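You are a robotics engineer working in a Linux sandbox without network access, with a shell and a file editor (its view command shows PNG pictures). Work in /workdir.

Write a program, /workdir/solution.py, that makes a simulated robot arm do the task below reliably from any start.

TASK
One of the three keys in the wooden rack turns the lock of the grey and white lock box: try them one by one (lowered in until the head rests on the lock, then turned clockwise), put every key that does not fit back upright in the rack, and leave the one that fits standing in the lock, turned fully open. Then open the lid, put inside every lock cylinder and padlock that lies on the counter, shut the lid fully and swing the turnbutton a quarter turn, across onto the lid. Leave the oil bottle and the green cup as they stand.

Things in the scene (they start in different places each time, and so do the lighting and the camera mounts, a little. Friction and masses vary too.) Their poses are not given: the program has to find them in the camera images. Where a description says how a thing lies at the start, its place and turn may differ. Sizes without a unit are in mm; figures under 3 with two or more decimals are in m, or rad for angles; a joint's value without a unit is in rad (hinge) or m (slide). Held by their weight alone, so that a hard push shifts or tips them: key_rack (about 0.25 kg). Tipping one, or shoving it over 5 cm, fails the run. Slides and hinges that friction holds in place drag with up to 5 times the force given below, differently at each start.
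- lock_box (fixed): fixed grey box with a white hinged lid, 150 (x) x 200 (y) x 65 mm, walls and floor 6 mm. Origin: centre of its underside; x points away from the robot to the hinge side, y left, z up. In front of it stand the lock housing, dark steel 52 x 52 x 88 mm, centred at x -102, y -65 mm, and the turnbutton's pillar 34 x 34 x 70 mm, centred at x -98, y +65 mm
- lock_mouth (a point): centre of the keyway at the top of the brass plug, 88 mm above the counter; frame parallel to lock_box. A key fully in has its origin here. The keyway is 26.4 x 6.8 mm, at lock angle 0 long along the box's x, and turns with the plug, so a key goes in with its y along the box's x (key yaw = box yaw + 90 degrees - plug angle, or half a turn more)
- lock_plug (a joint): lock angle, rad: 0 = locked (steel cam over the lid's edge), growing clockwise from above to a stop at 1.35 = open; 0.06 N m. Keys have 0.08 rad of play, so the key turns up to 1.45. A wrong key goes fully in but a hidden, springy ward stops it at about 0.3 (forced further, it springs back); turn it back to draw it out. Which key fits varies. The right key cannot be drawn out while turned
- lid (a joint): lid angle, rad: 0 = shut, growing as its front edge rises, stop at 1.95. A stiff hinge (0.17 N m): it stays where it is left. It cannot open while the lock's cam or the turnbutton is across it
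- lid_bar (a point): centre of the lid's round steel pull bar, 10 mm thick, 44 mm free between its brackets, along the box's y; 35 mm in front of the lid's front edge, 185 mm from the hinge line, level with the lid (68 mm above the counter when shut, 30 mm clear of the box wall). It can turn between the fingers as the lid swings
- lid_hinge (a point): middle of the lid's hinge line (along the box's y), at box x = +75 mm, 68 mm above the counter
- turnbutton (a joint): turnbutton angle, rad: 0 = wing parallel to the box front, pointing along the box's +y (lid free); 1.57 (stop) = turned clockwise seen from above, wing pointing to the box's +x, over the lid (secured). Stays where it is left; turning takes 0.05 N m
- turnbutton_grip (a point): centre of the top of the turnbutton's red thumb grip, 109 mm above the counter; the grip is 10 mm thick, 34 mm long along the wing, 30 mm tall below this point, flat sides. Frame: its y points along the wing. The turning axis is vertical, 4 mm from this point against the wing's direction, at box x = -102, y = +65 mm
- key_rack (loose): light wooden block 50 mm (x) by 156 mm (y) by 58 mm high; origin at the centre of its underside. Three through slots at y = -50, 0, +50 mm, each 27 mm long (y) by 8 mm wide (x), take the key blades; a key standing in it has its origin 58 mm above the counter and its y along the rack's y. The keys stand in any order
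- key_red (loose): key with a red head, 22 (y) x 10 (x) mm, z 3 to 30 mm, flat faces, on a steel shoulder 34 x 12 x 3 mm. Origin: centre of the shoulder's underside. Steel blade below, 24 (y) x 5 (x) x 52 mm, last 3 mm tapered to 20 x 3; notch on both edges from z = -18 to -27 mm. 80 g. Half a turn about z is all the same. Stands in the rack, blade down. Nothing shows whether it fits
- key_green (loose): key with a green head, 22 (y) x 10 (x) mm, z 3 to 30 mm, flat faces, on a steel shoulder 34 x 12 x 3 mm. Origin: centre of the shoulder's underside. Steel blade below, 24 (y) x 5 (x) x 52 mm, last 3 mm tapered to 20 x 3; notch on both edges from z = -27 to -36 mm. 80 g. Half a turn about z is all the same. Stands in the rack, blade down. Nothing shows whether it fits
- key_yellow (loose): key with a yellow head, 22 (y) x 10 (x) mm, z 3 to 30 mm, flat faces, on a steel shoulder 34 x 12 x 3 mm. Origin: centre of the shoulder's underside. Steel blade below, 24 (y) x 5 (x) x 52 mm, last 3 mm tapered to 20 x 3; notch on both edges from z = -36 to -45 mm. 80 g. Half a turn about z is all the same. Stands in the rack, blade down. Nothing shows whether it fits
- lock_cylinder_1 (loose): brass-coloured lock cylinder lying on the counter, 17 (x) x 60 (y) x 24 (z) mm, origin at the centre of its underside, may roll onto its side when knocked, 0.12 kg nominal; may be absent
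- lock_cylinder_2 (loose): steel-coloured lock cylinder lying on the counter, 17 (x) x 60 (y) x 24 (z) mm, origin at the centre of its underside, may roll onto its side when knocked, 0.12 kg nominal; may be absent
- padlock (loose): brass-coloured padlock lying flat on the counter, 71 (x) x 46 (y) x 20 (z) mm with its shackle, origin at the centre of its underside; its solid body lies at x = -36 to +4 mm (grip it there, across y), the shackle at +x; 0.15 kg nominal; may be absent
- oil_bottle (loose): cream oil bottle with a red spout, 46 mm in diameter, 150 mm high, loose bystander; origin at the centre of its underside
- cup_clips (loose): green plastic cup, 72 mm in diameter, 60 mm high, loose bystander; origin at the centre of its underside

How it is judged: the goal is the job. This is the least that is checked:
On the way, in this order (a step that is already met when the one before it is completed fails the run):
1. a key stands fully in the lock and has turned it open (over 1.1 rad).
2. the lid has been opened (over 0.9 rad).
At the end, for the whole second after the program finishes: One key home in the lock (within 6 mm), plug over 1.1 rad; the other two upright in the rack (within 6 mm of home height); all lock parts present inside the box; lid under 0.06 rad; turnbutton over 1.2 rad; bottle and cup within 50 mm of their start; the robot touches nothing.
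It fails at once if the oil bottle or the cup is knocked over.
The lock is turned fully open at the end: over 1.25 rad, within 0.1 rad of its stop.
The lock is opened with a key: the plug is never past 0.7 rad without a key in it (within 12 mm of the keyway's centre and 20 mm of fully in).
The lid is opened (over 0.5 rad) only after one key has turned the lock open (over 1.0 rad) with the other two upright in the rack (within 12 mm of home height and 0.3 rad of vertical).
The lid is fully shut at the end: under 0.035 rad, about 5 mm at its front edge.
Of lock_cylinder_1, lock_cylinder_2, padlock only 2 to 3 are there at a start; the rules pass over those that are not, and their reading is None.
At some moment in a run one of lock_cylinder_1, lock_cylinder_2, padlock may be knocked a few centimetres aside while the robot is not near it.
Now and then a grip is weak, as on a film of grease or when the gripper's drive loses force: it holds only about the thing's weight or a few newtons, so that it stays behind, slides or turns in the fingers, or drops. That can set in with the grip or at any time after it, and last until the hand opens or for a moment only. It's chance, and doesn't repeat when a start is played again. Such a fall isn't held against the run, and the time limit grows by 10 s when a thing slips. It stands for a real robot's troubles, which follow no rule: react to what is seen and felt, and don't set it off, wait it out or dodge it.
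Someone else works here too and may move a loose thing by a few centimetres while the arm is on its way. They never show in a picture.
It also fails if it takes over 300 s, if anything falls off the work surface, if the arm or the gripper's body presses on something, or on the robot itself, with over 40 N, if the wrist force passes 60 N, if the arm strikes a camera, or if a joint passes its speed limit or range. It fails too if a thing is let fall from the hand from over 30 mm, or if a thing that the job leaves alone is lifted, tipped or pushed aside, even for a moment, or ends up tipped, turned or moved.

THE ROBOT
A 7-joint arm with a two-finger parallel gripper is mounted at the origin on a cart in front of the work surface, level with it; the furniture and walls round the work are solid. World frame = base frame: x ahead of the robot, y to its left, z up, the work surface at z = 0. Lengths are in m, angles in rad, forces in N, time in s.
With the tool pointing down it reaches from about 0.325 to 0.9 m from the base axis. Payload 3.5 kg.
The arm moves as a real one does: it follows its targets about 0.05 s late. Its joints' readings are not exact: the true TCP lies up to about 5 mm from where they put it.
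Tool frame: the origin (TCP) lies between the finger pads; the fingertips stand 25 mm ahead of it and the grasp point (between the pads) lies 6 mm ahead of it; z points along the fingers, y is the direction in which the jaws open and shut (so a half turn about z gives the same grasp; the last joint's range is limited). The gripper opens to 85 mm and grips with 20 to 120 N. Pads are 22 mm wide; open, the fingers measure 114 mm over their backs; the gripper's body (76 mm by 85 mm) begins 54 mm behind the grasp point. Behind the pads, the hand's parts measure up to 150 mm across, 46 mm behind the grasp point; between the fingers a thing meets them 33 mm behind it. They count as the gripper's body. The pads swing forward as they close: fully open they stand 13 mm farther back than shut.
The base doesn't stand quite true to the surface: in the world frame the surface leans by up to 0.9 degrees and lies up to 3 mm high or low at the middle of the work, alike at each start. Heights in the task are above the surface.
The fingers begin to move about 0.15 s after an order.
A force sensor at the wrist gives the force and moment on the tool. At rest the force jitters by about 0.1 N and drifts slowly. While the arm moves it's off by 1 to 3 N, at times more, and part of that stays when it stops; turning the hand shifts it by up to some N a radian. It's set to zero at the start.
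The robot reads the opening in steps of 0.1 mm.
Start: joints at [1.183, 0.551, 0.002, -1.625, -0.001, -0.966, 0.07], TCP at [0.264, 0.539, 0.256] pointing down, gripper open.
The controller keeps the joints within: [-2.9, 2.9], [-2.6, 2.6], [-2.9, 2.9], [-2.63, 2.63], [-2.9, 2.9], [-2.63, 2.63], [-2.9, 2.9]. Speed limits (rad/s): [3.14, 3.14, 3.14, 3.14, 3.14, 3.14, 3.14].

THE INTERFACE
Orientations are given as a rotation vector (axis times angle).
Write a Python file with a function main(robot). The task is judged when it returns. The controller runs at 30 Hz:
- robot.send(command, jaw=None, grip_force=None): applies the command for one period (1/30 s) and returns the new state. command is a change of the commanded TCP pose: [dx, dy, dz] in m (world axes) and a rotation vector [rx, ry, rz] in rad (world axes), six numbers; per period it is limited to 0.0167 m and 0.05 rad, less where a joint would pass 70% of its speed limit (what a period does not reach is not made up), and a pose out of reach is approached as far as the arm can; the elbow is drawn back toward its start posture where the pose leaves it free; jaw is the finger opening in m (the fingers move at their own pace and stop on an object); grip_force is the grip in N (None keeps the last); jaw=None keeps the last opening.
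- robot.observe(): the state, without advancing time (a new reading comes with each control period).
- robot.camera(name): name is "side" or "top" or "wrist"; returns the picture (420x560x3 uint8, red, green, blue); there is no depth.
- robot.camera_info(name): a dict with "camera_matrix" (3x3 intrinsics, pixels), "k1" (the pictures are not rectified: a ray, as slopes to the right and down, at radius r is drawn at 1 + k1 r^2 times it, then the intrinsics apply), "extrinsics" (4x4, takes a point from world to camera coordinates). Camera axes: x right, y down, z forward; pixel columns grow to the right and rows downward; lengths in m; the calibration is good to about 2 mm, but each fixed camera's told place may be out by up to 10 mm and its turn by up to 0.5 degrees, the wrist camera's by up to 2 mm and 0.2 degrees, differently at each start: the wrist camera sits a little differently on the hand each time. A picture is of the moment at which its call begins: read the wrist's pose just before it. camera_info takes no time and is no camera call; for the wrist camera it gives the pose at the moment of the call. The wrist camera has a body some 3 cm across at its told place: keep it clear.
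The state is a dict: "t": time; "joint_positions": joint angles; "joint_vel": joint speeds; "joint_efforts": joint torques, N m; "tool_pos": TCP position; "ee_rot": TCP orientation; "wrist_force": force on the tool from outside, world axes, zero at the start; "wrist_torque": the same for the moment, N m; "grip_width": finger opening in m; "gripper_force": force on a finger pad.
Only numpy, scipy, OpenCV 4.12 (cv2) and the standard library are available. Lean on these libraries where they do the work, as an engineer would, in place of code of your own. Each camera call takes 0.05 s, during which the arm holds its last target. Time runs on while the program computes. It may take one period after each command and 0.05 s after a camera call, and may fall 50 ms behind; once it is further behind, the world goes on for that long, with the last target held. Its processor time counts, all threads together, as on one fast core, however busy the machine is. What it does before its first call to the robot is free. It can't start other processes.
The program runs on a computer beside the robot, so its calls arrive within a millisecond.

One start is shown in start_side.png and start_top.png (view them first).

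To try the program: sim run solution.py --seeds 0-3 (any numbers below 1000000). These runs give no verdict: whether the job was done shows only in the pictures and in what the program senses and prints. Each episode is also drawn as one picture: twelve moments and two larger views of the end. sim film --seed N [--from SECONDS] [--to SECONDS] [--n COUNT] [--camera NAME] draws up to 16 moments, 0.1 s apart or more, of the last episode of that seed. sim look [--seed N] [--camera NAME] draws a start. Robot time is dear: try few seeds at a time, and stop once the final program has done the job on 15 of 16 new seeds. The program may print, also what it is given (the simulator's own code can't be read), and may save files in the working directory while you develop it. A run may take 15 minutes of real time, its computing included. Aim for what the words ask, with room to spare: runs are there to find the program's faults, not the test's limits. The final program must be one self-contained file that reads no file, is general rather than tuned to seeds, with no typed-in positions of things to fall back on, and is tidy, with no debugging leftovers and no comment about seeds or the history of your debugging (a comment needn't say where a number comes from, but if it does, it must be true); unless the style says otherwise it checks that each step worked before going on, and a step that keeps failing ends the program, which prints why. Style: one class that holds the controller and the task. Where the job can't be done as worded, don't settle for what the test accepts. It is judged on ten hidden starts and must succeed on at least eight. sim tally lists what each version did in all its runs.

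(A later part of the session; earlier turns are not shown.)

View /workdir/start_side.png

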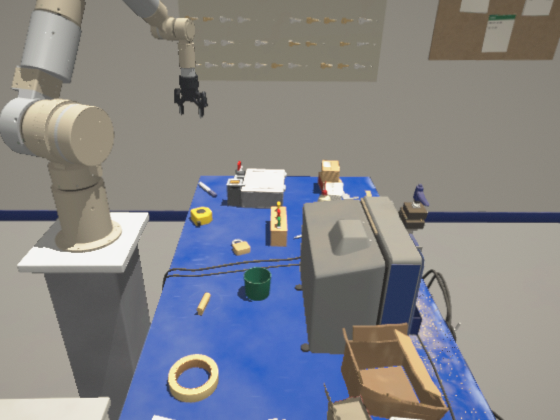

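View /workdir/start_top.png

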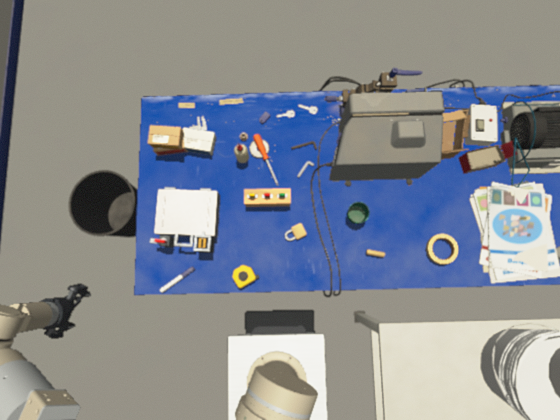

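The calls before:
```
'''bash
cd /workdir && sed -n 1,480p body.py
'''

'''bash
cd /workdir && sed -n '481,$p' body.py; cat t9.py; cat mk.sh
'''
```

```text

class LockBoxJob:
    """The controller and the task.

    A step that goes wrong raises RuntimeError and is tried again from what the cameras then show;
    one that keeps going wrong raises TimeoutError, which ends the job.
    """

    def __init__(self, robot):
        self.robot = robot
        self.state = robot.observe()
        self.goal = hand_pose(self.position, self.yaw)
        self.commanded = Rotation.from_rotvec(self.state["ee_rot"])
        self.jaw, self.squeeze = JAW_OPEN, SOFT_GRIP
        self.zero = np.zeros(6)             # the wrist reading that counts as no contact
        self.camera_shift = {"wrist": np.zeros(3), "top": np.zeros(3)}     # in the tool and the world frame
        self.box = self.rack = self.button = None
        self.parts = {}                     # by name, the parts still to be stowed, as last seen
        self.lid = 0.0                      # None while its angle is not known
        self.key_marks = None               # picture rows of the key's head when it was gripped
        self.key_is_out = False             # the gripped key is clear of the rack and the lock

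    def say(self, text):
        print(f"[{self.state['t']:5.1f} s] {text}")

    def retry(self, what, attempt):
        """Repeat attempt until it returns something other than None."""
        failures, reason = 0, "it did not stay done"
        for _ in range(2 * TRIES):
            try:
                result = attempt()
                if result is not None:
                    return result
            except RuntimeError as trouble:
                failures, reason = failures + 1, trouble
                self.say(f"{what}: {trouble}")
                if failures == TRIES:
                    break
        raise TimeoutError(f"could not {what}: {reason}")

    # ------------------------------------------------------------ sensing

    @property
    def position(self):
        return np.asarray(self.state["tool_pos"])

    @property
    def rotation(self):
        return Rotation.from_rotvec(self.state["ee_rot"]).as_matrix()

    @property
    def yaw(self):
        return np.arctan2(self.rotation[1, 0], self.rotation[0, 0])

    @property
    def width(self):
        return self.state["grip_width"]

    @property
    def holding(self):
        return self.jaw == 0 and self.width > 0.004

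    @property
    def gripping_firmly(self):
        return self.state["gripper_force"] > FIRM_GRIP / 2

    @property
    def wrench(self):
        return np.r_[self.state["wrist_force"], self.state["wrist_torque"]] - self.zero

    def tare(self):
        readings = []
        for _ in range(4):
            self.step()
            readings.append(self.wrench)
        self.zero = self.zero + np.mean(readings, 0)

    def look(self, camera="wrist"):
        self.state = self.robot.observe()
        info = self.robot.camera_info(camera)
        image = np.ascontiguousarray(self.robot.camera(camera))
        shift = self.rotation @ self.camera_shift[camera] if camera == "wrist" else self.camera_shift[camera]
        rot, origin = np.asarray(info["extrinsics"])[:3, :3], np.asarray(info["extrinsics"])[:3, 3]
        return View(image, np.asarray(info["camera_matrix"]), info["k1"], rot, shift - rot.T @ origin)

    def hand_solids(self):
        """The fingers and the palm, which the wrist camera has in its picture."""
        half = self.width / 2
        blocks = [(0, 0, 0.026, 0.150, -0.070, -0.045)]
        for side in (-1, 1):
            blocks += [(0, side * (half + 0.007), 0.028, 0.020, -0.030, FINGERTIP + 0.002),
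                       (0, side * (half + 0.018), 0.044, 0.042, -0.070, -0.010)]
        return [corners(block) @ self.rotation.T + self.position for block in blocks]

    # ------------------------------------------------------------ moving

    def step(self, goal=None, trim=0.0):
        """One control period toward a hand pose; trim shifts the command without changing the goal."""
        goal = self.goal if goal is None else np.array(goal, float)
        rotation = hand_rotation(goal)
        command = np.r_[goal[:3] - self.goal[:3], (rotation * self.commanded.inv()).as_rotvec()] + trim
        self.state = self.robot.send(command, jaw=self.jaw, grip_force=self.squeeze)
        self.goal, self.commanded = goal, rotation

    def shift(self, offset):
        self.step(displaced(self.goal, offset))

    def wait(self, seconds):
        for _ in range(round(seconds / PERIOD)):
            self.step()

    def move(self, goal, speed=0.3):
        """Go to a hand pose through free space, at no more than the given mean speed."""
        start, way = self.goal, goal - self.goal
        limit = max(CRASH_FORCE, np.linalg.norm(self.wrench[:3]) + 10)
        length = np.linalg.norm(way[:3])
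        seconds = max(length / speed, 2.0 * np.sqrt(length), np.linalg.norm(way[3:] * (1.15, 2, 2)), 0.2)
        progress, pace = 0.0, 1.0
        while progress < 1:
            # Slow down before a joint gets fast enough for the controller to cut commands short.
            pace += 0.5 * (np.clip(4 - 2 * np.abs(self.state["joint_vel"]).max(), 0.25, 1) - pace)
            progress = min(progress + pace * PERIOD / seconds, 1)
            self.step(start + way * smooth(progress))
            force = self.wrench[:3]
            if np.linalg.norm(force) > limit:
                self.shift(self.position - self.goal[:3] + 0.004 * force / np.linalg.norm(force))
                self.wait(0.3)
                raise RuntimeError("the hand ran into something")

    def settle(self):
        """Let the arm come to rest and take out what it falls short of the goal."""
        self.wait(0.3)
        for _ in range(5):
            error = np.r_[self.goal[:3] - self.position,
                          (self.commanded * Rotation.from_matrix(self.rotation.T)).as_rotvec()]
            miss = max(np.linalg.norm(error[:3]), 0.07 * np.linalg.norm(error[3:]))
            if miss < 0.0004:
                return
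            steps = int(miss / 0.002) + 1
            for _ in range(steps):
                self.step(trim=0.8 * error / steps)
            self.wait(0.2)
        if miss > 0.004:
            raise RuntimeError("the arm cannot reach its goal")

    def rise(self, height):
        if self.goal[2] < height:
            self.move(displaced(self.goal, (height - self.goal[2]) * UP))

    def travel(self, goal, height):
        """Go to a hand pose, crossing at no less than the given height, and come to rest there."""
        self.rise(height)
        if goal[2] < height and np.linalg.norm(np.delete(goal - self.goal, 2)) > 0.003:
            self.move(displaced(goal, (height - goal[2]) * UP))
        self.move(goal)
        self.settle()

    def touch(self, direction, distance, force, speed=0.02):
        """Creep along a direction until something pushes back with the given force; True if it did."""
        for _ in range(int(distance / speed / PERIOD) + 1):
            self.shift(direction * speed * PERIOD)
            if -self.wrench[:3] @ direction > force:
                self.ease_off(direction)
                return True
        return False

    def ease_off(self, direction):
        """Back away from a contact just made, until it carries next to no force."""
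        self.shift(direction * ((self.position - self.goal[:3]) @ direction))
        self.wait(0.1)
        for _ in range(20):
            if -self.wrench[:3] @ direction < 2.5:
                return
            self.shift(-0.00015 * direction)

    def reach_down(self, pose, what):
        """Come straight down to a pose from just above it, with nothing in the way."""
        self.tare()
        if self.touch(-UP, self.goal[2] - pose[2] - 0.001, 7.0, 0.03):
            self.rise(self.goal[2] + 0.01)
            raise RuntimeError(f"the fingers struck something on the way to the {what}")
        self.step(pose)
        self.settle()

    def feel_counter(self, pose, what, back):
        """Advance along the fingers to a pose at the counter, touch it and draw the tips back a little."""
        ahead = hand_rotation(pose).apply(UP)
        self.travel(displaced(pose, -0.07 * ahead), 0.15)
        self.tare()
        if not self.touch(ahead, 0.062, 5.0, 0.045):
            self.touch(ahead, 0.03, 4.0)
        short = (pose[:3] - self.position) @ ahead
        self.say(f"DBG short {short:.4f}")
        self.move(displaced(self.goal, -back * ahead))
        if short > 0.008:
            raise RuntimeError(f"a finger landed on top of something at the {what}")

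    def twist(self, axis, yaw, blocked=lambda torque: False, speed=0.45):
        """Turn the hand about an upright axis to a yaw; True if blocked(resisting torque) ends the turn first."""
        sign, width = np.sign(yaw - self.goal[3]), self.width
        while sign * (yaw - self.goal[3]) > 1e-6:
            turn = sign * min(speed * PERIOD, abs(yaw - self.goal[3]))
            self.step(np.r_[axis + (self.goal[:3] - axis) @ axes(turn), self.goal[3] + turn, self.goal[4:]])
            if self.width > width + 0.003:
                raise RuntimeError("the fingers were pried apart")
            if blocked(-sign * self.wrench[5]):
                return True
        return False

    def set_jaw(self, opening):
        """Move the fingers and wait until they stand still."""
        self.jaw = opening
        self.wait(0.3)
        for _ in range(15):
            before = self.width
            self.wait(0.1)
            if abs(self.width - before) < 0.0003:
                return

    def grip(self, what, least, most):
        """Shut on a thing and check the opening and the pads' force."""
        for _ in range(3):
            # Shut softly, then tighten: the pads swing forward meanwhile, so the hand gives way upward.
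            self.squeeze = SOFT_GRIP
            self.set_jaw(0.0)
            for self.squeeze in np.r_[np.linspace(SOFT_GRIP, FIRM_GRIP, 6), [FIRM_GRIP] * 6]:
                self.shift(np.clip(0.00003 * (self.wrench[2] - 3), 0, 0.0004) * UP)
            if not least < self.width < most:
                self.let_go(0.012)
                raise RuntimeError(f"the fingers did not shut on the {what}")
            if self.gripping_firmly:
                return
            self.say(f"the pads press the {what} with only {self.state['gripper_force']:.0f} N")
            self.let_go(0.012)
        raise RuntimeError(f"the grip on the {what} stays weak")

    def let_go(self, gap=0.018):
        if self.jaw == 0:
            self.set_jaw(min(self.width + gap, JAW_OPEN))
        self.key_is_out = False

    def put_down(self, gap):
        """Let go of whatever is held, after lowering it until it is borne."""
        if self.holding:
            self.tare()
            self.touch(-UP, self.goal[2], 4.0, 0.03)
        self.let_go(gap)

    # ------------------------------------------------------------ finding the way about

    @staticmethod
    def spot_rack(top):
        """The rack's rough pose in a top view."""
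        centre, yaw, score = match_pattern(top, work_area(RACK[5], 0.004), RACK_PATTERN, np.arange(-1.57, 1.57, 0.08))
        if score < 0.4:
            raise RuntimeError("the top camera does not show the rack")
        return np.r_[centre[:2], 0, yaw]

    def spot_parts(self, top):
        """The lock parts that a top view shows within reach."""
        parts = find_parts(top, work_area(0.012, 0.002), self.fixture_solids(), strict=True)
        return [part for part in parts if np.hypot(*part.centre[:2]) < 0.85]

    def survey(self):
        """Find the rack, the box and the parts; measure the box, and on it the offsets of both cameras."""
        top = self.look("top")
        self.rack = self.spot_rack(top)
        centre, yaw, score = match_pattern(top, work_area(LID[5], 0.005), BOX_PATTERN, np.arange(-0.7, 0.71, 0.07))
        if score < 0.8:
            raise RuntimeError("the top camera does not show the box")
        rough = fit_blocks([top], is_pale, [LID], np.r_[centre[:2], 0, yaw], [0.01, 0.01, 1e-4, 0.1])[0]

        box, views, mounts = rough, [], []
        for turn, point in ((np.pi / 2, (-0.06, -0.04, 0.25)), (0, (-0.06, -0.03, 0.27)), (0, (-0.14, -0.065, 0.17)),
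                            (-np.pi / 2, (-0.102, -0.02, 0.17))):
            self.travel(hand_pose(place(box, point), box[3] + turn), 0.16)
            views.append(self.look())
            mounts.append(self.rotation)
            if len(views) == 1:
                mouth = place(box, LOCK_MOUTH)
                plug = match_pattern(views[0], plane(mouth, 0.04, 0.04, 0.001), PLUG_PATTERN, [box[3]])[0]
                box = box + np.r_[plug - mouth, 0]
        box, offset, share = fit_blocks(views, is_thing, [LID, HOUSING], box, [0.02, 0.02, 0.01, 0.1], mounts)
        if share < 0.3:
            raise RuntimeError("the box does not match its outline in the wrist camera")
        self.box = box
        self.button = self.find_button(views[0])
        self.camera_shift["wrist"][:2] += offset
        self.camera_shift["top"] += box[:3] - rough[:3]
        self.rack[:2] += box[:2] - rough[:2]
        self.parts = {part.name: part for part in self.spot_parts(top._replace(eye=top.eye + box[:3] - rough[:3]))}
        self.say(f"the box stands at x {box[0]:.3f}, y {box[1]:.3f}, turned {box[3]:.2f} rad; "
                 f"on the counter: {', '.join(self.parts)}")
        self.say(f"DBG z {box[2]:.4f} offset {offset} share {share:.2f} top {self.camera_shift['top']}")
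        return True

    def view_rack(self):
        """Look down on the rack and measure it afresh, since it is loose."""
        for _ in range(4):
            self.travel(hand_pose(place(self.rack, (0, -0.01, KEY_CARRY + 0.005)), self.rack[3] + np.pi / 2), KEY_CARRY)
            view = self.look()
            centre, yaw, _ = match_pattern(view, plane(place(self.rack, (0, 0, RACK[5])), 0.16, 0.16, 0.003),
                                           RACK_PATTERN, self.rack[3] + np.arange(-0.6, 0.61, 0.06))
            rack, _, share = fit_blocks([view], is_warm, [RACK], np.r_[centre[:2], self.rack[2], yaw],
                                        [0.02, 0.02, 0.002, 0.1])
            moved = np.linalg.norm(rack[:2] - self.rack[:2]) > 0.02 or abs(rack[3] - self.rack[3]) > 0.15
            self.rack = rack
            if share > 0.5 and not moved:
                return view
        raise RuntimeError("the rack does not match its outline in the wrist camera")

    def go_round_lid(self, point):
        """Pass the box's front right corner if the way to or from a point would cross the open lid."""
        x, y, _ = local(self.box, point)
        if self.lid and x > -0.06 and y < -0.1:
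            self.move(hand_pose(place(self.box, (-0.08, -0.15, KEY_CARRY)), self.goal[3]))

    def view_counter(self):
        """Take the arm out of the top camera's way and look."""
        self.rise(KEY_CARRY)
        self.jaw = JAW_OPEN
        self.go_round_lid(self.position)
        self.travel(hand_pose(place(self.box, (-0.1, 0.14, 0.22)), self.box[3] + 0.8), KEY_CARRY)
        top = self.look("top")
        rack = self.spot_rack(top) + np.r_[self.rack[2] * UP, 0]
        rack = fit_blocks([top], is_warm, [RACK], rack, [0.004, 0.004, 1e-5, 0.05])[0]
        self.say(f"DBG rack from top {rack - self.rack}")
        if np.linalg.norm(rack[:2] - self.rack[:2]) > 0.009 or abs(rack[3] - self.rack[3]) > 0.07:
            self.rack = rack
        return top

    def counter_height(self, point):
        """The counter's height near a point, from the heights at which the box and the rack stand."""
        between = self.box[:3] - self.rack[:3]
        return self.rack[2] + np.clip(between[2] / between[1], -0.016, 0.016) * (point[1] - self.rack[1])

    def fixtures(self):
        """(pose, block) of the pieces of the box and the rack."""
        blocks = [BOX_BODY, HOUSING, PILLAR, BUTTON] + ([LOCKED_KEY, CAM, OPEN_LID] if self.lid else [])
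        return [(self.box, block) for block in blocks] + [(self.rack, RACK), (self.rack, RACKED_KEYS)]

    def fixture_solids(self, margin=0.004):
        return [place(pose, corners(block, margin)) for pose, block in self.fixtures()]

    def obstacles(self, view, target, hidden=()):
        """All that a view shows round a target solid, with the box and the rack in their true sizes."""
        centre = np.r_[target.mean(0)[:2], self.counter_height(target[0])]
        seen = find_obstacles(view, plane(centre, 0.45, 0.45, 0.003), [target, *hidden, *self.fixture_solids()])
        return seen + [block_obstacle(pose, block) for pose, block in self.fixtures()]

    # ------------------------------------------------------------ the keys
    # A seat is the pose of a key that is home in a slot or in the lock, with its yaw along the blade's width.

    def slot_seat(self, slot):
        return frame(self.rack, (0, slot, RACK[5]), np.pi / 2)

    def lock_seat(self, angle=0.0):
        return frame(self.box, LOCK_MOUTH, -angle)

    @staticmethod
    def find_key(view, kind, seats):
        """Which of the seats a head of a colour class stands in, and how far above home; None if in none."""
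        def match(lift):
            heads = [place(frame(seat, lift * UP, np.pi / 2), corners(KEY_HEAD)) for seat in seats]
            index, overlap = best_solid(view, kind, heads)
            return overlap - 0.08 * (lift > 0), index, lift

        overlap, index, lift = max(match(lift) for lift in np.r_[0, np.arange(0.01, 0.05, 0.004)])
        print(f"DBG find {kind.__name__} {index} {lift} {overlap:.2f}")
        return (index, lift) if overlap > 0.3 else None

    def keys_in_rack(self):
        """(slot, height above home) of each key that stands in the rack."""
        view = self.view_rack()
        found = {colour: self.find_key(view, kind, [self.slot_seat(slot) for slot in SLOTS]) for colour, kind in KEYS.items()}
        return {colour: (SLOTS[hit[0]], hit[1]) for colour, hit in found.items() if hit}

    def key_in_lock(self, colour):
        """(angle, height above home) of the key if it stands in the lock, else None."""
        seat = min((self.lock_seat(), self.lock_seat(KEY_OPEN)), key=lambda seat: abs(seat[3] - self.goal[3]))
        self.travel(hand_pose(place(seat, (-0.02, 0, 0.112)), seat[3]), 0.19)
        angles = np.arange(-0.1, 1.65, 0.03)
        hit = self.find_key(self.look(), KEYS_ON_BRASS[colour], [self.lock_seat(angle) for angle in angles])
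        return hit and (angles[hit[0]], hit[1])

    def measure_head(self, view, colour):
        """First row, last row and middle column of the key's head between the fingers."""
        column, row = np.rint(project(view, self.position + 0.015 * self.rotation[:, 2])).astype(int)
        seen = KEYS[colour](view.image[:, column - 25:column + 26].astype(np.float32))
        strip = seen[:, 19:32].mean(1)
        runs = cv2.connectedComponents((strip[:, None] > 0.25).astype(np.uint8))[1][:, 0]
        near = runs[row - 30:row + 10]
        if not near.any():
            raise RuntimeError("the key's head is not to be seen between the fingers")
        first, last = np.flatnonzero(runs == np.bincount(near[near > 0]).argmax())[[0, -1]]
        across = seen[first + 8:first + 30].sum(0) + 1e-9
        front, rear = first + 2 - strip[first - 2:first + 2].sum(), last - 2 + strip[last - 1:last + 3].sum()
        length = np.ptp(self.head_rows(view))
        if rear > front + length + 10:      # something of the same colour shows behind the head
            rear = front + length
        return np.array([front, rear, column + np.average(np.arange(-25, 26), weights=across)])

    def head_rows(self, view, slip=NO_SLIP):
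        """The picture rows between which the head of a held key belongs."""
        ends = held_key_points([[0.011, 0, -0.004], [-0.009, 0, -0.029]], slip)
        return project(view, ends @ self.rotation.T + self.position)[:, 1]

    def key_slip(self, colour):
        """How the key has moved in the fingers since it was gripped."""
        if not self.holding:
            raise RuntimeError("the key slipped out of the fingers")
        view = self.look()
        moved = self.measure_head(view, colour)[:2] - self.key_marks
        if abs(moved[0]) < 1.5:
            return NO_SLIP
        # Two rows cannot fix three motions. Sliding is the likeliest, until the shoulder meets the fingertips.
        rows = self.head_rows(view) + moved
        fit = least_squares(lambda slip: np.r_[self.head_rows(view, Slip(*slip)) - rows, slip * (20, 400, 12)], NO_SLIP,
                            x_scale=(0.01, 0.01, 0.3), bounds=((-0.005, -0.01, -0.4), (0.025, 0.01, 0.4)))
        self.say(f"DBG key slip {moved} {fit.x}")
        return Slip(*fit.x[:2], fit.x[2] if abs(fit.x[2]) > 0.04 else 0.0)

    def grip_key(self, colour, seat, lift):
        hold = hand_pose(place(seat, (KEY_HOLD + lift) * UP), seat[3])
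        self.jaw = 0.035
        self.travel(displaced(hold, 0.035 * UP), max(0.17, hold[2] + 0.035))
        self.reach_down(hold, "key")
        self.tare()
        self.grip("key's head", 0.007, 0.0115)
        view = self.look()
        marks = self.measure_head(view, colour)
        self.say(f"DBG marks {marks[:2] - self.head_rows(view)}")
        if abs(marks[0] - self.head_rows(view)[0]) > (14 if lift else 8):
            raise RuntimeError("the key sits off-centre between the fingers")
        self.key_marks = marks[:2]
        # The jaws centre the head, so its column shows what is left of the camera's sideways offset.
        middle = self.position + 0.02 * self.rotation[:, 2]
        aside = (project(view, middle)[0] - marks[2]) * (view.rot @ (middle - view.eye))[2] / view.matrix[0, 0]
        self.camera_shift["wrist"][1] += np.clip(aside, -0.001, 0.001)

    def slide_key(self, distance, force, speed):
        """Raise or lower the key, giving way sideways to the walls round its blade; True if it is stopped."""
        sign = np.sign(distance)
        for _ in range(int(abs(distance) / speed / PERIOD) + 1):
            side = np.array([-self.wrench[4], self.wrench[3]]) / KEY_LEVER      # far less noisy than the force reading
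            side -= np.clip(side, -0.06, 0.06)
            self.shift(PERIOD * np.r_[np.clip(0.003 * side, -0.008, 0.008), sign * speed])
            if -sign * self.wrench[2] > force:
                self.ease_off(sign * UP)
                return True
        return False

    def wriggle_key(self, sign):
        """Spiral outward while lightly pressing (sign -1) or pulling (+1); True once the key moves on."""
        start, height = self.goal, self.position[2]
        for turns in np.arange(0, 5, PERIOD):
            resisted = -sign * self.wrench[2]
            onward = 0.006 if resisted < 1.5 else 0.0004 * (3.0 - resisted)
            around = start[:3] + 0.001 * turns * heading(2 * np.pi * turns)
            self.shift(np.r_[around[:2] - self.goal[:2], sign * onward * PERIOD])
            if sign * (self.position[2] - height) > 0.002:
                self.say(f"DBG wriggle {turns:.2f} {around - start[:3]}")
                return True
        self.move(displaced(start, -sign * 0.001 * UP))
        return False

    def draw_key(self, seat):
        """Pull the gripped key out of a seat; if it is stuck or the grip gives out, it goes back down."""
        clear = seat[2] + KEY_HOLD + BLADE + 0.004
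        for _ in range(4):
            stuck = self.slide_key(max(clear - self.goal[2], 0.001), 5.0, 0.035)
            if not stuck or not self.wriggle_key(1):
                break
        if not self.holding:
            raise RuntimeError("the key stayed behind")
        if stuck or not self.gripping_firmly:
            self.slide_key(-BLADE - 0.01, 4.0, 0.022)
            raise RuntimeError("the key is stuck" if stuck else "the grip on the key gave out")
        self.key_is_out = True
```

```text
    def press_key_home(self, colour, seat):
        """Lower the key, whose blade is over or in a seat, until its head rests; if it will not, draw it out."""
        self.key_is_out = False
        home = seat[2] + KEY_HOLD
        hops = [-0.0012, 0.0024]
        for _ in range(7):
            self.slide_key(min(home - 0.012 - self.goal[2], -0.001), 4.0, 0.022)
            left = self.position[2] - home - self.key_slip(colour).slide
            self.say(f"DBG insert left {left:.4f} off {local(seat, self.goal[:3])[:2]}")
            if left < 0.006:
                return
            if hops and left < BLADE - 0.006:       # the tip is in, so an edge of the blade has caught
                self.rise(self.goal[2] + 0.002)
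                self.move(displaced(self.goal, hops.pop(0) * heading(seat[3])))
            elif not self.wriggle_key(-1):
                break
        self.draw_key(seat)
        raise RuntimeError("the key does not go in")

    def insert_key(self, colour, slot=None):
        """Bring the held key over a slot of the rack, or else over the lock, and lower it home."""
        def hover(seat):
            slip, aim = self.key_slip(colour), -KEY_AIM if slot is None else 0
            pose = hand_pose(place(seat, (aim, 0, BLADE + 0.008)), seat[3], 0, -slip.pitch)
            pose[:3] -= hand_rotation(pose).apply(held_key_points((0, 0, 0), slip))
            self.travel(pose, self.goal[2])

        hover(self.lock_seat() if slot is None else self.slot_seat(slot))
        # Measured again from this very pose, the seat is free of the arm's own position error.
        view, slack = self.look(), [0.001, 0.001, 1e-5, 0.003]
        if slot is None:
            seat = frame(fit_blocks([view], is_thing, [LID, HOUSING], self.box, slack)[0], LOCK_MOUTH)
        else:
            self.rack = fit_blocks([view], is_warm, [RACK], self.rack, slack)[0]
            seat = self.slot_seat(slot)
        hover(seat)
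        self.tare()
        self.press_key_home(colour, seat)

    def carry_key(self, colour):
        """Lift the key and take it beside the lock, where its way between rack and lock runs over the counter."""
        self.rise(KEY_CARRY + self.key_slip(colour).slide)
        self.move(hand_pose(np.r_[place(self.box, (-0.102, -0.14, 0))[:2], self.goal[2]], self.box[3] + 0.3))
        if not self.holding:
            raise RuntimeError("the key slipped out of the fingers")

    def turn_key(self):
        """Turn the seated key clockwise; True if it opens the lock, False if the ward stops it."""
        self.shift(0.0004 * UP)
        start, drag = max(self.box[3] - self.goal[3], 0), [0.0]

        def blocked(torque):
            if self.box[3] - self.yaw > start + 0.2:
                return torque > max(drag[-4:]) + 0.28
            drag.append(torque)
            return torque > 0.65

        stopped = self.twist(self.goal[:3], self.box[3] - KEY_OPEN - 0.12, blocked, 0.4)
        angle = self.box[3] - self.yaw
        self.say(f"DBG turn {stopped} {angle:.2f} drag {max(drag[-4:]):.2f}")
        if stopped and angle > KEY_OPEN - 0.08:
            self.twist(self.goal[:3], self.goal[3] + 0.05)
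            return True
        if stopped and angle < 0.6 and self.gripping_firmly:
            return False
        raise RuntimeError(f"the key's turn ended unclear at {angle:.2f} rad")

    def turn_key_back(self):
        """Bring the plug to its locked stop and the key to the middle of its play."""
        self.twist(self.goal[:3], self.box[3] + KEY_PLAY, lambda torque: torque > 0.55)
        self.twist(self.goal[:3], self.box[3])
        self.wait(0.2)

    def return_key(self, colour, slot):
        self.view_rack()
        self.insert_key(colour, slot)
        self.let_go()

    def find_fallen_key(self, colour):
        """The pose of a key that lies on the counter, with its blade toward +x, and the top view."""
        pattern, top = lying_key_pattern(KEYS[colour]), self.view_counter()
        grid = plane(np.r_[(self.rack[:2] + self.lock_seat()[:2]) / 2, 0.008], 0.25, 0.35, 0.002)
        centre, yaw, score = match_pattern(paint_out(top, self.fixture_solids()), grid, pattern, np.arange(0, 6.28, 0.2))
        self.say(f"DBG lying {centre} {yaw} {score:.2f}")
        if score < 0.8:
            raise RuntimeError(f"the {colour} key is neither in the rack, in the lock nor on the counter")
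        centre[2] = self.counter_height(centre) + 0.008
        self.travel(hand_pose(centre + (-0.05, 0, 0.17), 0), 0.17)
        view = self.look()
        for half, step, turns in ((0.1, 0.002, np.arange(0, 6.28, 0.1)), (0.07, 0.0007, np.arange(-0.12, 0.13, 0.02))):
            centre, yaw, score = match_pattern(view, plane(centre, half, half, step), pattern, yaw + turns)
        self.say(f"DBG lying {centre} {yaw} {score:.2f}")
        if score < 0.8:
            raise RuntimeError(f"the {colour} key does not lie flat where the top camera showed it")
        return np.r_[centre, yaw], top

    @staticmethod
    def slanted_hold(lying, obstacles):
        """A free hand pose that points down and toward the blade of a lying key, or None."""
        azimuth = np.arctan2(lying[1], lying[0])
        for side in (1, -1):
            pose = hand_pose(lying, azimuth + wrap(lying[3] + (side < 0) * np.pi - azimuth), 0, side * KEY_SLANT)
            # The lowest corner of the pads goes beside the middle of the head.
            pose[:3] = place(lying, (-0.019, 0, -0.006)) - hand_rotation(pose).apply((-side * 0.011, 0, FINGERTIP))
            if suits_wrist(pose) and abs(pose[3] - azimuth) < 2.0 and hand_clearance(pose, 0.04, obstacles) > 0.012:
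                return pose
        return None

    def shift_fallen_key(self, lying, top, obstacles):
        """Lay a fallen key down on the nearest bare spot with room for the slanted hand.

        Returns its new pose, or None if it first had to be dragged free and needs a fresh look.
        """
        offsets = plane(np.zeros(3), 0.12, 0.15, 0.03).reshape(-1, 3)
        spots = sorted((np.r_[lying[:3] + offset, lying[3] + turn] for offset in offsets
                        for turn in (0, -0.8, 0.8, -1.6, 1.6, -2.2, 2.2)),
                       key=lambda spot: np.linalg.norm(spot[:2] - lying[:2]) + 0.03 * abs(spot[3] - lying[3]))
        top = paint_out(top, [place(lying, corners(LYING_KEY, 0.008))])
        room = plane(np.array([0.01, 0, 0]), 0.06, 0.036, 0.006)
        spot = next((spot for spot in spots if is_thing(colours(top, place(spot, room))).max() < 0.5
                     and self.slanted_hold(spot, obstacles) is not None), None)
        if spot is None:
            raise RuntimeError("there is no room to pick the fallen key up")
        azimuth, turn = np.arctan2(lying[1], lying[0]), spot[3] - lying[3]
        yaw = azimuth + wrap(lying[3] + turn / 2 - azimuth, np.pi) - turn / 2
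        head = Part("key", place(lying, (-0.018, 0, 0.004)), lying[3], 0.022, 0.010)
        pose, self.jaw, room = self.plan_grip(head, obstacles, [yaw])
        if room < GRIP_ROOM:
            self.drag_clear(head, obstacles, top)
            return None
        self.say(f"DBG shift to {spot}")
        self.feel_counter(pose, "key", 0.002)
        self.grip("key's head", 0.017, 0.026)
        down = np.r_[place(spot, local(lying, self.goal[:3])), yaw + turn, pose[4:]]
        self.travel(displaced(down, 0.012 * UP), 0.13)
        if not self.holding:
            raise RuntimeError("the key slipped out of the fingers")
        self.tare()
        self.touch(-UP, 0.02, 4.0)
        self.let_go(0.012)
        return spot

    def stand_key_up(self, colour):
        """Pick a fallen key off the counter with the hand aslant, tip it upright and leave it in the lock."""
        lying, top = self.find_fallen_key(colour)
        obstacles = self.obstacles(top, place(lying, corners(LYING_KEY, 0.008)))
        if self.slanted_hold(lying, obstacles) is None:
            lying = self.shift_fallen_key(lying, top, obstacles)
            if lying is None:
                return
        pose, self.jaw = self.slanted_hold(lying, obstacles), 0.04
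        self.feel_counter(pose, "key", 0.002)
        self.move(np.r_[pose[:2], self.goal[2:]])
        self.grip("key's head", 0.017, 0.026)
        origin = hand_rotation(pose).inv().apply(place(lying, (0, 0, -0.002)) - pose[:3])

        # Upright, the hand leans to the box's left. The housing's right wall tells how the blade really points.
        seat, side = self.lock_seat(), np.sign(pose[5])
        left = heading(seat[3] + np.pi / 2)
        home = hand_pose(seat, seat[3] + side * np.pi / 2, 0, pose[5] - side * np.pi / 2)
        home[:3] -= hand_rotation(home).apply(origin)
        crossing, wall = home[2] + BLADE + 0.035, HOUSING[3] / 2 + 0.0025
        self.travel(displaced(home, (BLADE - 0.01) * UP - (wall + 0.012) * left), crossing)
        self.tare()
        for _ in range(80):
            self.shift(0.0003 * left)
            if np.linalg.norm(self.wrench[3:]) > 0.1:
                break
        askew = (home[:3] - self.position) @ left - wall
        self.say(f"DBG askew {askew:.4f}")
        home[5] -= side * np.clip(askew / (BLADE - 0.005), -0.2, 0.2)
        home[:3] = seat[:3] - hand_rotation(home).apply(origin)
        self.move(displaced(self.goal, -0.004 * left))
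        self.travel(displaced(home, (BLADE + 0.012) * UP), home[2] + BLADE + 0.012)
        self.tare()
        for _ in range(6):
            if not self.touch(-UP, self.goal[2] - home[2] - 0.012, 4.0) or not self.wriggle_key(-1):
                break
        self.say(f"DBG stood {self.position[2] - home[2]:.4f}")
        entered = self.position[2] - home[2] < 0.028
        if self.holding and not entered:
            self.travel(displaced(pose, 0.01 * UP), crossing)
        self.let_go(0.014)
        self.move(displaced(self.goal, 0.01 * UP - 0.04 * hand_rotation(self.goal).apply(UP)))
        self.rise(KEY_CARRY + 0.02)
        self.move(hand_pose(place(seat, (0, 0, 0.13)), seat[3]))
        if not entered:
            raise RuntimeError("the fallen key does not go into the lock")

    def try_key(self, colour, slot):
        """Try one key. True once it is seen standing open in the lock, False once it is seen back in the rack."""
        fits = None

        def attempt():
            nonlocal fits, slot
            if self.holding and self.key_is_out:
                return self.return_key(colour, slot)
            self.put_down(0.018)
            at_lock = np.linalg.norm(self.position[:2] - self.lock_seat()[:2]) < 0.05
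            in_lock = self.key_in_lock(colour) if at_lock else None
            in_rack = None if in_lock else self.keys_in_rack().get(colour)
            if not (in_lock or in_rack or at_lock):
                in_lock = self.key_in_lock(colour)

            if in_lock:
                angle, lift = in_lock
                if fits and angle > 1.0:        # it was felt at the stop, and has not sprung back
                    return True
                self.grip_key(colour, self.lock_seat(0 if lift else angle), lift)
                if fits is not False:
                    self.press_key_home(colour, self.lock_seat())
            elif in_rack:
                slot, lift = in_rack
                if fits is False and not lift:
                    return False
                self.grip_key(colour, self.slot_seat(slot), lift)
                if lift:
                    self.press_key_home(colour, self.slot_seat(slot))
                    return self.let_go()
                self.draw_key(self.slot_seat(slot))
                self.carry_key(colour)
                self.insert_key(colour)
            else:
                return self.stand_key_up(colour)

            slip = self.key_slip(colour)
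            if abs(slip.slide) > 0.003 or abs(slip.shift) > 0.0015 or slip.pitch:
                return self.let_go()        # it is safe in the lock, where it can be gripped afresh
            if fits is not False:
                fits = self.turn_key()
                self.say(f"the {colour} key {'fits' if fits else 'does not fit'}")
            if fits:
                return self.let_go()
            self.turn_key_back()
            self.draw_key(self.lock_seat())
            self.carry_key(colour)
            return self.return_key(colour, slot)

        return self.retry(f"try the {colour} key", attempt)

    def unlock(self):
        def all_keys():
            found = self.keys_in_rack()
            if len(found) < len(KEYS):
                raise RuntimeError(f"the rack shows only these keys: {list(found)}")
            return found

        keys = sorted(self.retry("find the keys", all_keys).items(), key=lambda item: -item[1][0])
        for colour, (slot, _) in keys + keys:
            if self.try_key(colour, slot):
                return
        raise TimeoutError("none of the keys turns the lock")

    # ------------------------------------------------------------ the lid

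    def bar_hold(self, angle):
        """The hand pose that holds the pull bar with the lid at an angle."""
        bar = place(self.box, lid_points((HINGE[0] - BAR_RADIUS, 0, HINGE[2]), angle))
        return hand_pose(bar + 0.004 * UP, self.box[3] + np.pi / 2)

    def swing_lid(self, start, end):
        """Take the pull bar and lead it round the hinge, giving way to any force across the arc."""
        self.jaw = 0.032 if start < 0.7 else 0.05
        hold = self.bar_hold(start)
        self.travel(displaced(hold, 0.04 * UP), max(hold[2] + 0.05, 0.17))
        self.reach_down(hold, "pull bar")
        self.grip("pull bar", 0.005, 0.014)
        give = self.goal[:3] - hold[:3]
        for u in np.linspace(0, 1, int((abs(end - start) / 0.45 + 0.5) / PERIOD)):
            angle = start + (end - start) * smooth(u)
            along = np.array([np.sin(angle), 0, np.cos(angle)]) @ axes(self.box[3])
            force = self.wrench[:3]
            across = force - along * (force @ along)
            give += 0.0007 * PERIOD * (across - np.clip(across, -2, 2))
            self.step(displaced(self.bar_hold(angle), give))
            if not self.holding or self.width > 0.02:
                raise RuntimeError("the pull bar slipped from the fingers")
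            if np.linalg.norm(force) > 28:
                raise RuntimeError(f"the lid is blocked at {angle:.2f} rad")
        self.wait(0.2)
        self.let_go()

    def measure_lid(self):
        self.let_go()
        self.rise(self.goal[2] + 0.03)
        self.jaw = JAW_OPEN
        self.travel(hand_pose(place(self.box, (0, 0, 0.35)), self.box[3] + np.pi / 2), 0.31)
        angle, score = find_lid_angle(self.look(), self.box)
        self.say(f"DBG lid {angle:.3f} {score:.2f}")
        if score < 0.5:
            raise RuntimeError("the lid is not to be made out")
        return angle

    def open_lid(self):
        def attempt():
            start, self.lid = self.lid, None
            self.swing_lid(self.measure_lid() if start is None else start, LID_OPEN)
< truncated lines 298-314 >
...035, 12.0, 0.015)
        gap = self.position[2] - shut[2]
        self.say(f"DBG lid gap {gap:.4f}")
        self.rise(0.16)
        if not stopped or gap > 0.006:
            raise RuntimeError(f"the lid stops {1000 * gap:.0f} mm from shut")

    def shut_lid(self):
        def attempt():
            start, self.lid = self.lid, None
            start = self.measure_lid() if start is None else start
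            if start > 0.1:
                self.swing_lid(start, 0.02)
            self.press_lid()
            return True

        self.retry("shut the lid", attempt)
        self.say("the lid is shut")

    # ------------------------------------------------------------ the lock parts

    @staticmethod
    def part_solid(part, margin=0.005):
        size = {"padlock": (0.016, 0, 0.072, 0.046), "key": (0.029, 0, 0.082, 0.026)}.get(part.name, (0, 0, 0.060, part.width))
        return place(np.r_[part.centre, part.yaw], corners((*size, -0.012, 0.012), margin))

    @staticmethod
    def plan_grip(part, obstacles, yaws, leans=(0, -1 / 3, 1 / 3, -2 / 3, 2 / 3, -1, 1)):
        """The hand pose across a part that keeps best clear of its neighbours, its opening and its clearance."""
        jaw, plans = part.width + 0.014, []
        for (rank, yaw), lean in product(enumerate(yaws), leans):
            # At full lean the upper finger just reaches the part's side and the lower one is at the counter.
            pose = hand_pose(part.centre, yaw, lean * 0.58 * part.height / (jaw + 0.009))
            lowest = hand_rotation(pose).apply(hand_envelope(jaw))[:, 2].min()
            pose[:3] += hand_rotation(pose).apply(UP) * (lowest + 0.010) / np.cos(pose[4])
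            room = hand_clearance(pose, jaw, obstacles) if suits_wrist(pose) else -1
            plans.append((min(room, 0.014) - 0.004 * abs(lean) - 0.002 * rank, pose, jaw, room))
        return max(plans, key=lambda plan: plan[0])[1:]

    def plan_drag(self, part, obstacles, view):
        """The shortest free slide after which a part can be gripped, and a pose for the shut hand to do it in."""
        yaws = grip_yaws(part)
        rim = self.part_solid(part, -0.004)[::2]
        rim = np.vstack([np.linspace(rim[a], rim[b], 6) for a, b in ((0, 1), (1, 3), (3, 2), (2, 0))])
        counter = plane(part.centre, 0.2, 0.2, 0.005)
        beyond = ~counter_mask(view, counter)
        edge = [(cKDTree(counter[beyond][:, :2]), 1.0)] if beyond.any() else []
        from_edge = min(gaps(rim, edge).min(), 0.03) - 0.001
        touching = np.sum(gaps(rim, obstacles) < 0.0025)
        tip = part.centre + (part.height - 0.012) * UP
        ways = [heading(part.yaw + turn) for turn in np.arange(16) * np.pi / 8]
        for distance in np.arange(0.01, 0.131, 0.01):
            ways = [way for way in ways if np.sum(gaps(rim + distance * way, obstacles) < 0.0025) <= touching
                    and gaps(rim + distance * way, edge).min() > from_edge]
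            touching //= 2
            for way in ways:
                moved = part._replace(centre=part.centre + distance * way)
                if self.plan_grip(moved, obstacles, yaws, [0])[2] < GRIP_ROOM + 0.006:
                    continue
                plans = []
                for turn, pitch in product(np.arange(-2.4, 2.5, 0.3), (0, -0.2, 0.2, -0.4, 0.4)):
                    pose = hand_pose(tip, np.arctan2(tip[1], tip[0]) + turn, 0, pitch)
                    pose[:3] -= hand_rotation(pose).apply(FINGERTIP * UP)
                    if suits_wrist(pose):
                        room = min(hand_clearance(displaced(pose, u * distance * way), 0, obstacles) for u in (0, 0.5, 1))
                        plans.append((min(room, 0.012) - 0.008 * abs(pitch) - 0.001 * abs(pose[3] - self.goal[3]), room, pose))
                _, room, pose = max(plans, key=lambda plan: plan[0])
                self.say(f"DBG drag {distance} {way} {pose} {room:.4f}")
                if room > 0.003:
                    return pose, distance * way
        raise RuntimeError(f"the {part.name} is hemmed in")

    def drag_clear(self, part, obstacles, view):
        """Slide a part away from its neighbours with the shut fingertips pressed on top of it."""
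        pose, slide = self.plan_drag(part, obstacles, view)
        self.say(f"dragging the {part.name} {1000 * np.linalg.norm(slide):.0f} mm into the clear")
        self.jaw = 0.001
        self.travel(displaced(pose, 0.09 * UP), 0.15)
        self.wait(0.3)
        self.tare()
        if self.touch(-UP, 0.076, 5.0, 0.045) or not self.touch(-UP, 0.03, 3.0):
            self.rise(0.15)
            raise RuntimeError(f"the fingertips did not land on the {part.name}")
        lowest, steps = self.goal[2] - 0.003, int(np.linalg.norm(slide) / 0.04 / PERIOD)
        for step in range(-10, steps):
            press = np.clip(0.0005 * (self.wrench[2] - 5.0) * PERIOD, lowest - self.goal[2], 0.001)
            self.shift(press * UP + (slide / steps if step >= 0 else 0))
            if np.linalg.norm(self.wrench[:2]) > 8:
                break
        self.wait(0.15)
        self.rise(0.15)
        return part._replace(centre=part.centre + slide)

    def view_part(self, part, yaw):
        """Look down on a part from right over it. Returns it as measured (or None) and the view."""
        centre = np.r_[part.centre[:2], self.counter_height(part.centre) + 0.012]
        self.jaw = JAW_OPEN
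        self.travel(hand_pose(centre + 0.145 * UP, yaw), 0.15)
        view = self.look()
        hidden = self.hand_solids() + self.fixture_solids(0.002)
        seen = [other for other in find_parts(view, plane(centre, 0.14, 0.14, 0.001), hidden, strict=False)
                if (other.name == "padlock") == (part.name == "padlock")]
        return min(seen, key=lambda other: np.linalg.norm(other.centre - centre) + 0.05 * (other.name != part.name),
                   default=None), view

    def pick_part(self, top, part):
        """Measure a part from close by and grip it. Returns it as last seen, or None if it is not there."""
        around = self.obstacles(top, self.part_solid(part))
        tall = [(footprint, height) for footprint, height in around if height > 0.2]
        yaw = self.plan_grip(part, around, grip_yaws(part))[0][3]
        self.go_round_lid(part.centre)
        for _ in range(7):
            seen, view = self.view_part(part, yaw)
            if seen is None:        # something may hide it from this side
                yaw -= 1.6 * np.sign(yaw - np.arctan2(part.centre[1], part.centre[0]))
                seen, view = self.view_part(part, yaw)
                if seen is None:
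                    return None
            self.say(f"DBG {seen}")
            part, moved = seen, np.linalg.norm((seen.centre - part.centre)[:2])
            obstacles = tall + self.obstacles(view, self.part_solid(part), self.hand_solids())
            pose, jaw, room = self.plan_grip(part, obstacles, sorted(grip_yaws(part), key=lambda option: abs(option - yaw)))
            self.say(f"DBG plan {pose} {room:.4f}")
            turned, yaw = abs(pose[3] - yaw), pose[3]
            if moved > 0.015 or (turned > 0.2 and room >= GRIP_ROOM):
                continue
            if room < GRIP_ROOM:
                part = self.drag_clear(part, obstacles, top)
                continue
            self.jaw = jaw
            self.feel_counter(pose, part.name, 0.004)
            self.grip(part.name, *((0.036, 0.050) if part.name == "padlock" else (0.010, 0.029)))
            return part
        raise RuntimeError(f"the {part.name} does not come within the hand's grasp")

    def stow_part(self, part, spot):
        """Carry the gripped part into the box and set it down at a spot (x, y, turn of the hand)."""
        x, y, turn = spot
        for waypoint in (displaced(self.goal, (PART_CARRY - self.goal[2]) * UP),
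                         hand_pose(place(self.box, (-0.03, -0.16, PART_CARRY)), self.box[3] + turn),
                         hand_pose(place(self.box, (x, y, PART_CARRY - 0.01)), self.box[3] + turn),
                         hand_pose(place(self.box, (x, y, 0.125)), self.box[3] + turn)):
            self.move(waypoint)
            if not self.holding:
                raise RuntimeError(f"the {part.name} slipped out of the fingers")
        self.settle()
        floor = self.box[2] + 0.006 + FINGERTIP
        self.tare()
        if not self.touch(-UP, self.goal[2] - floor - 0.02, 5.0, 0.04):
            self.touch(-UP, 0.03, 4.0)
        self.say(f"DBG set down {self.position[2] - floor:.4f} {self.width}")
        self.let_go(0.012)

    def has_come_into_box(self, before, after):
        """Whether two top views differ inside the box by about a part."""
        inside = place(self.box, plane(0.015 * UP, 0.064, 0.09, 0.002))
        change = colours(after, inside) - colours(before, inside)
        change = np.abs(change - np.median(change, axis=(0, 1))).max(-1)
        self.say(f"DBG change {np.sum(change > 14) * 0.002 ** 2}")
        return np.sum(change > 14) * 0.002 ** 2 > 0.0005

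    def stow_parts(self):
        ends = [(-0.003, 0.058, np.pi / 2), (-0.003, -0.058, np.pi / 2)]
        empty = []              # places where the wrist camera found no part
        taken = None            # the name of the part last gripped, and the top view from before that

        def attempt():
            nonlocal taken
            self.put_down(0.012)
            top = self.view_counter()
            # What the wrist camera has twice found to be no part is a lookalike.
            spotted = self.spot_parts(top)
            lookalikes = [part for part in spotted if sum(np.linalg.norm(part.centre - spot) < 0.015 for spot in empty) > 1]
            seen = {part.name: part for part in spotted if all(part is not other for other in lookalikes)}
            for part in lookalikes:
                self.parts.pop(part.name, None)
            if taken and taken[0] not in seen and self.has_come_into_box(taken[1], top):
                self.parts.pop(taken[0], None)
                self.say(f"the {taken[0]} is in the box")
                taken = None
            self.parts.update(seen)
            if not self.parts:
                return True
            # The padlock needs room for the fingers on both sides, so it goes in first, in the middle.
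            wanted = max(self.parts.values(), key=lambda part: (part.name in seen, part.name == "padlock"))
            part = self.pick_part(top, wanted)
            if part is None:
                empty.append(wanted.centre)
                raise RuntimeError(f"the {wanted.name} is not where it was last seen")
            taken = (wanted.name, top)
            if part.name == "padlock":
                shackle_ahead = abs(wrap(part.yaw - self.goal[3])) < np.pi / 2
                return self.stow_part(part, (-0.025 if shackle_ahead else -0.008, 0, 0))
            self.stow_part(part, ends[0])
            return ends.reverse()

        self.retry("stow the lock parts", attempt)

    # ------------------------------------------------------------ the turnbutton

    def find_button(self, view):
        """The turnbutton's angle in a wrist view."""
        angles = np.arange(-0.1, 1.7, 0.02)
        grips = [place(frame(self.box, BUTTON_AXIS, -angle), corners(THUMB_GRIP)) for angle in angles]
        best, overlap = best_solid(view, is_red, grips)
        self.say(f"DBG button {angles[best]:.2f} {overlap:.2f}")
        if overlap < 0.5:
            raise RuntimeError("the turnbutton is not to be seen")
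        return angles[best]

    def set_button(self, target, tolerance):
        def attempt():
            self.let_go()
            above = place(self.box, BUTTON_AXIS) + 0.19 * UP - 0.05 * heading(self.goal[3])
            self.travel(hand_pose(above, self.goal[3]), 0.17)
            angle = self.find_button(self.look())
            if abs(angle - target) < tolerance:
                return True
            grip = frame(frame(self.box, BUTTON_AXIS, -angle), (0, THUMB_GRIP[1], THUMB_GRIP[5] + 0.003), np.pi / 2)
            hold = hand_pose(grip, grip[3])
            self.jaw = 0.03
            self.travel(displaced(hold, 0.035 * UP), 0.16)
            self.reach_down(hold, "turnbutton")
            self.grip("turnbutton", 0.007, 0.014)
            beyond = 0.02 * np.sign(target - angle)
            self.twist(place(self.box, BUTTON_AXIS), self.box[3] + np.pi / 2 - target - beyond,
                       lambda torque: torque > 0.7)
            self.wait(0.15)
            return self.let_go()

        self.retry("turn the turnbutton", attempt)

    # ------------------------------------------------------------ the job

    def run(self):
        try:
            self.retry("find the box", self.survey)
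            self.unlock()
            if self.button > BUTTON_FREE:
                self.set_button(0, BUTTON_FREE)
            self.open_lid()
            self.stow_parts()
            self.shut_lid()
            self.set_button(BUTTON_STOP, 0.12)
            self.say("the turnbutton is across the lid: the job is done")
        except TimeoutError as reason:
            self.say(f"stopped: {reason}")


def main(robot):
    LockBoxJob(robot).run()
exec(open('solution.py').read())
import pickle,glob,time
np.set_printoptions(precision=3,suppress=True,linewidth=200)
rng=np.random.default_rng(0); res={}; tm=[]
for f in sorted(glob.glob('d/run_*.pkl')):
    L,S=pickle.load(open(f,'rb')); S=[s for s in S if s[2]=='view_counter']
    if len(S)<2: continue
    s=S[-1]; top=View(*s[3]); j=LockBoxJob.__new__(LockBoxJob); j.box,j.rack,j.lid=s[5],s[6],1.8; j.goal=np.zeros(6)
    n=0
    while n<14:
        kind=rng.choice(3); yaw=rng.choice([rng.uniform(0,6.28),j.rack[3]+rng.integers(4)*np.pi/2])
        p=Part(*(('padlock',0,yaw,.046,.02),('brass cylinder',0,yaw,.017,.024),('steel cylinder',0,yaw,.024,.017))[kind])
        c=np.array([rng.uniform(.35,.58),rng.choice([rng.uniform(-.12,.08),rng.uniform(-.48,-.28)]),.012]); p=p._replace(centre=c)
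        ob=j.obstacles(top,np.array([[0,0,0],[1e-3,0,0],[0,1e-3,0]])+c+[0,0,.0]); 
        def g(p):
            r=j.part_solid(p,0)[::2]; return gaps(np.vstack([np.linspace(r[a],r[b],12) for a,b in((0,1),(1,3),(3,2),(2,0),(0,3))]),ob).min()
        if g(p)<.003: continue
        w=heading(rng.uniform(0,6.28))
        for k in range(35):
            q=p._replace(centre=p.centre+.002*w)
            if g(q)<.0017 or q.centre[0]<.32: break
            p=q
        if g(p)>.012: continue
        n+=1; t=time.process_time()
        if j.plan_grip(p,ob,grip_yaws(p))[2]>=GRIP_ROOM: r='grip'
        else:
            try: pose,sl=j.plan_drag(p,ob,top); r='drag'
            except RuntimeError: r='hemmed'; print(f,p.name,p.centre,round(p.yaw,2),'rack',local(j.rack,p.centre),'box',local(j.box,p.centre))
        tm.append(time.process_time()-t); res[r]=res.get(r,0)+1
print(res,max(tm),np.mean(tm))
cat head.py body.py | grep -v DBG > solution.py; cat head.py body.py devtail.py > dev.py
```

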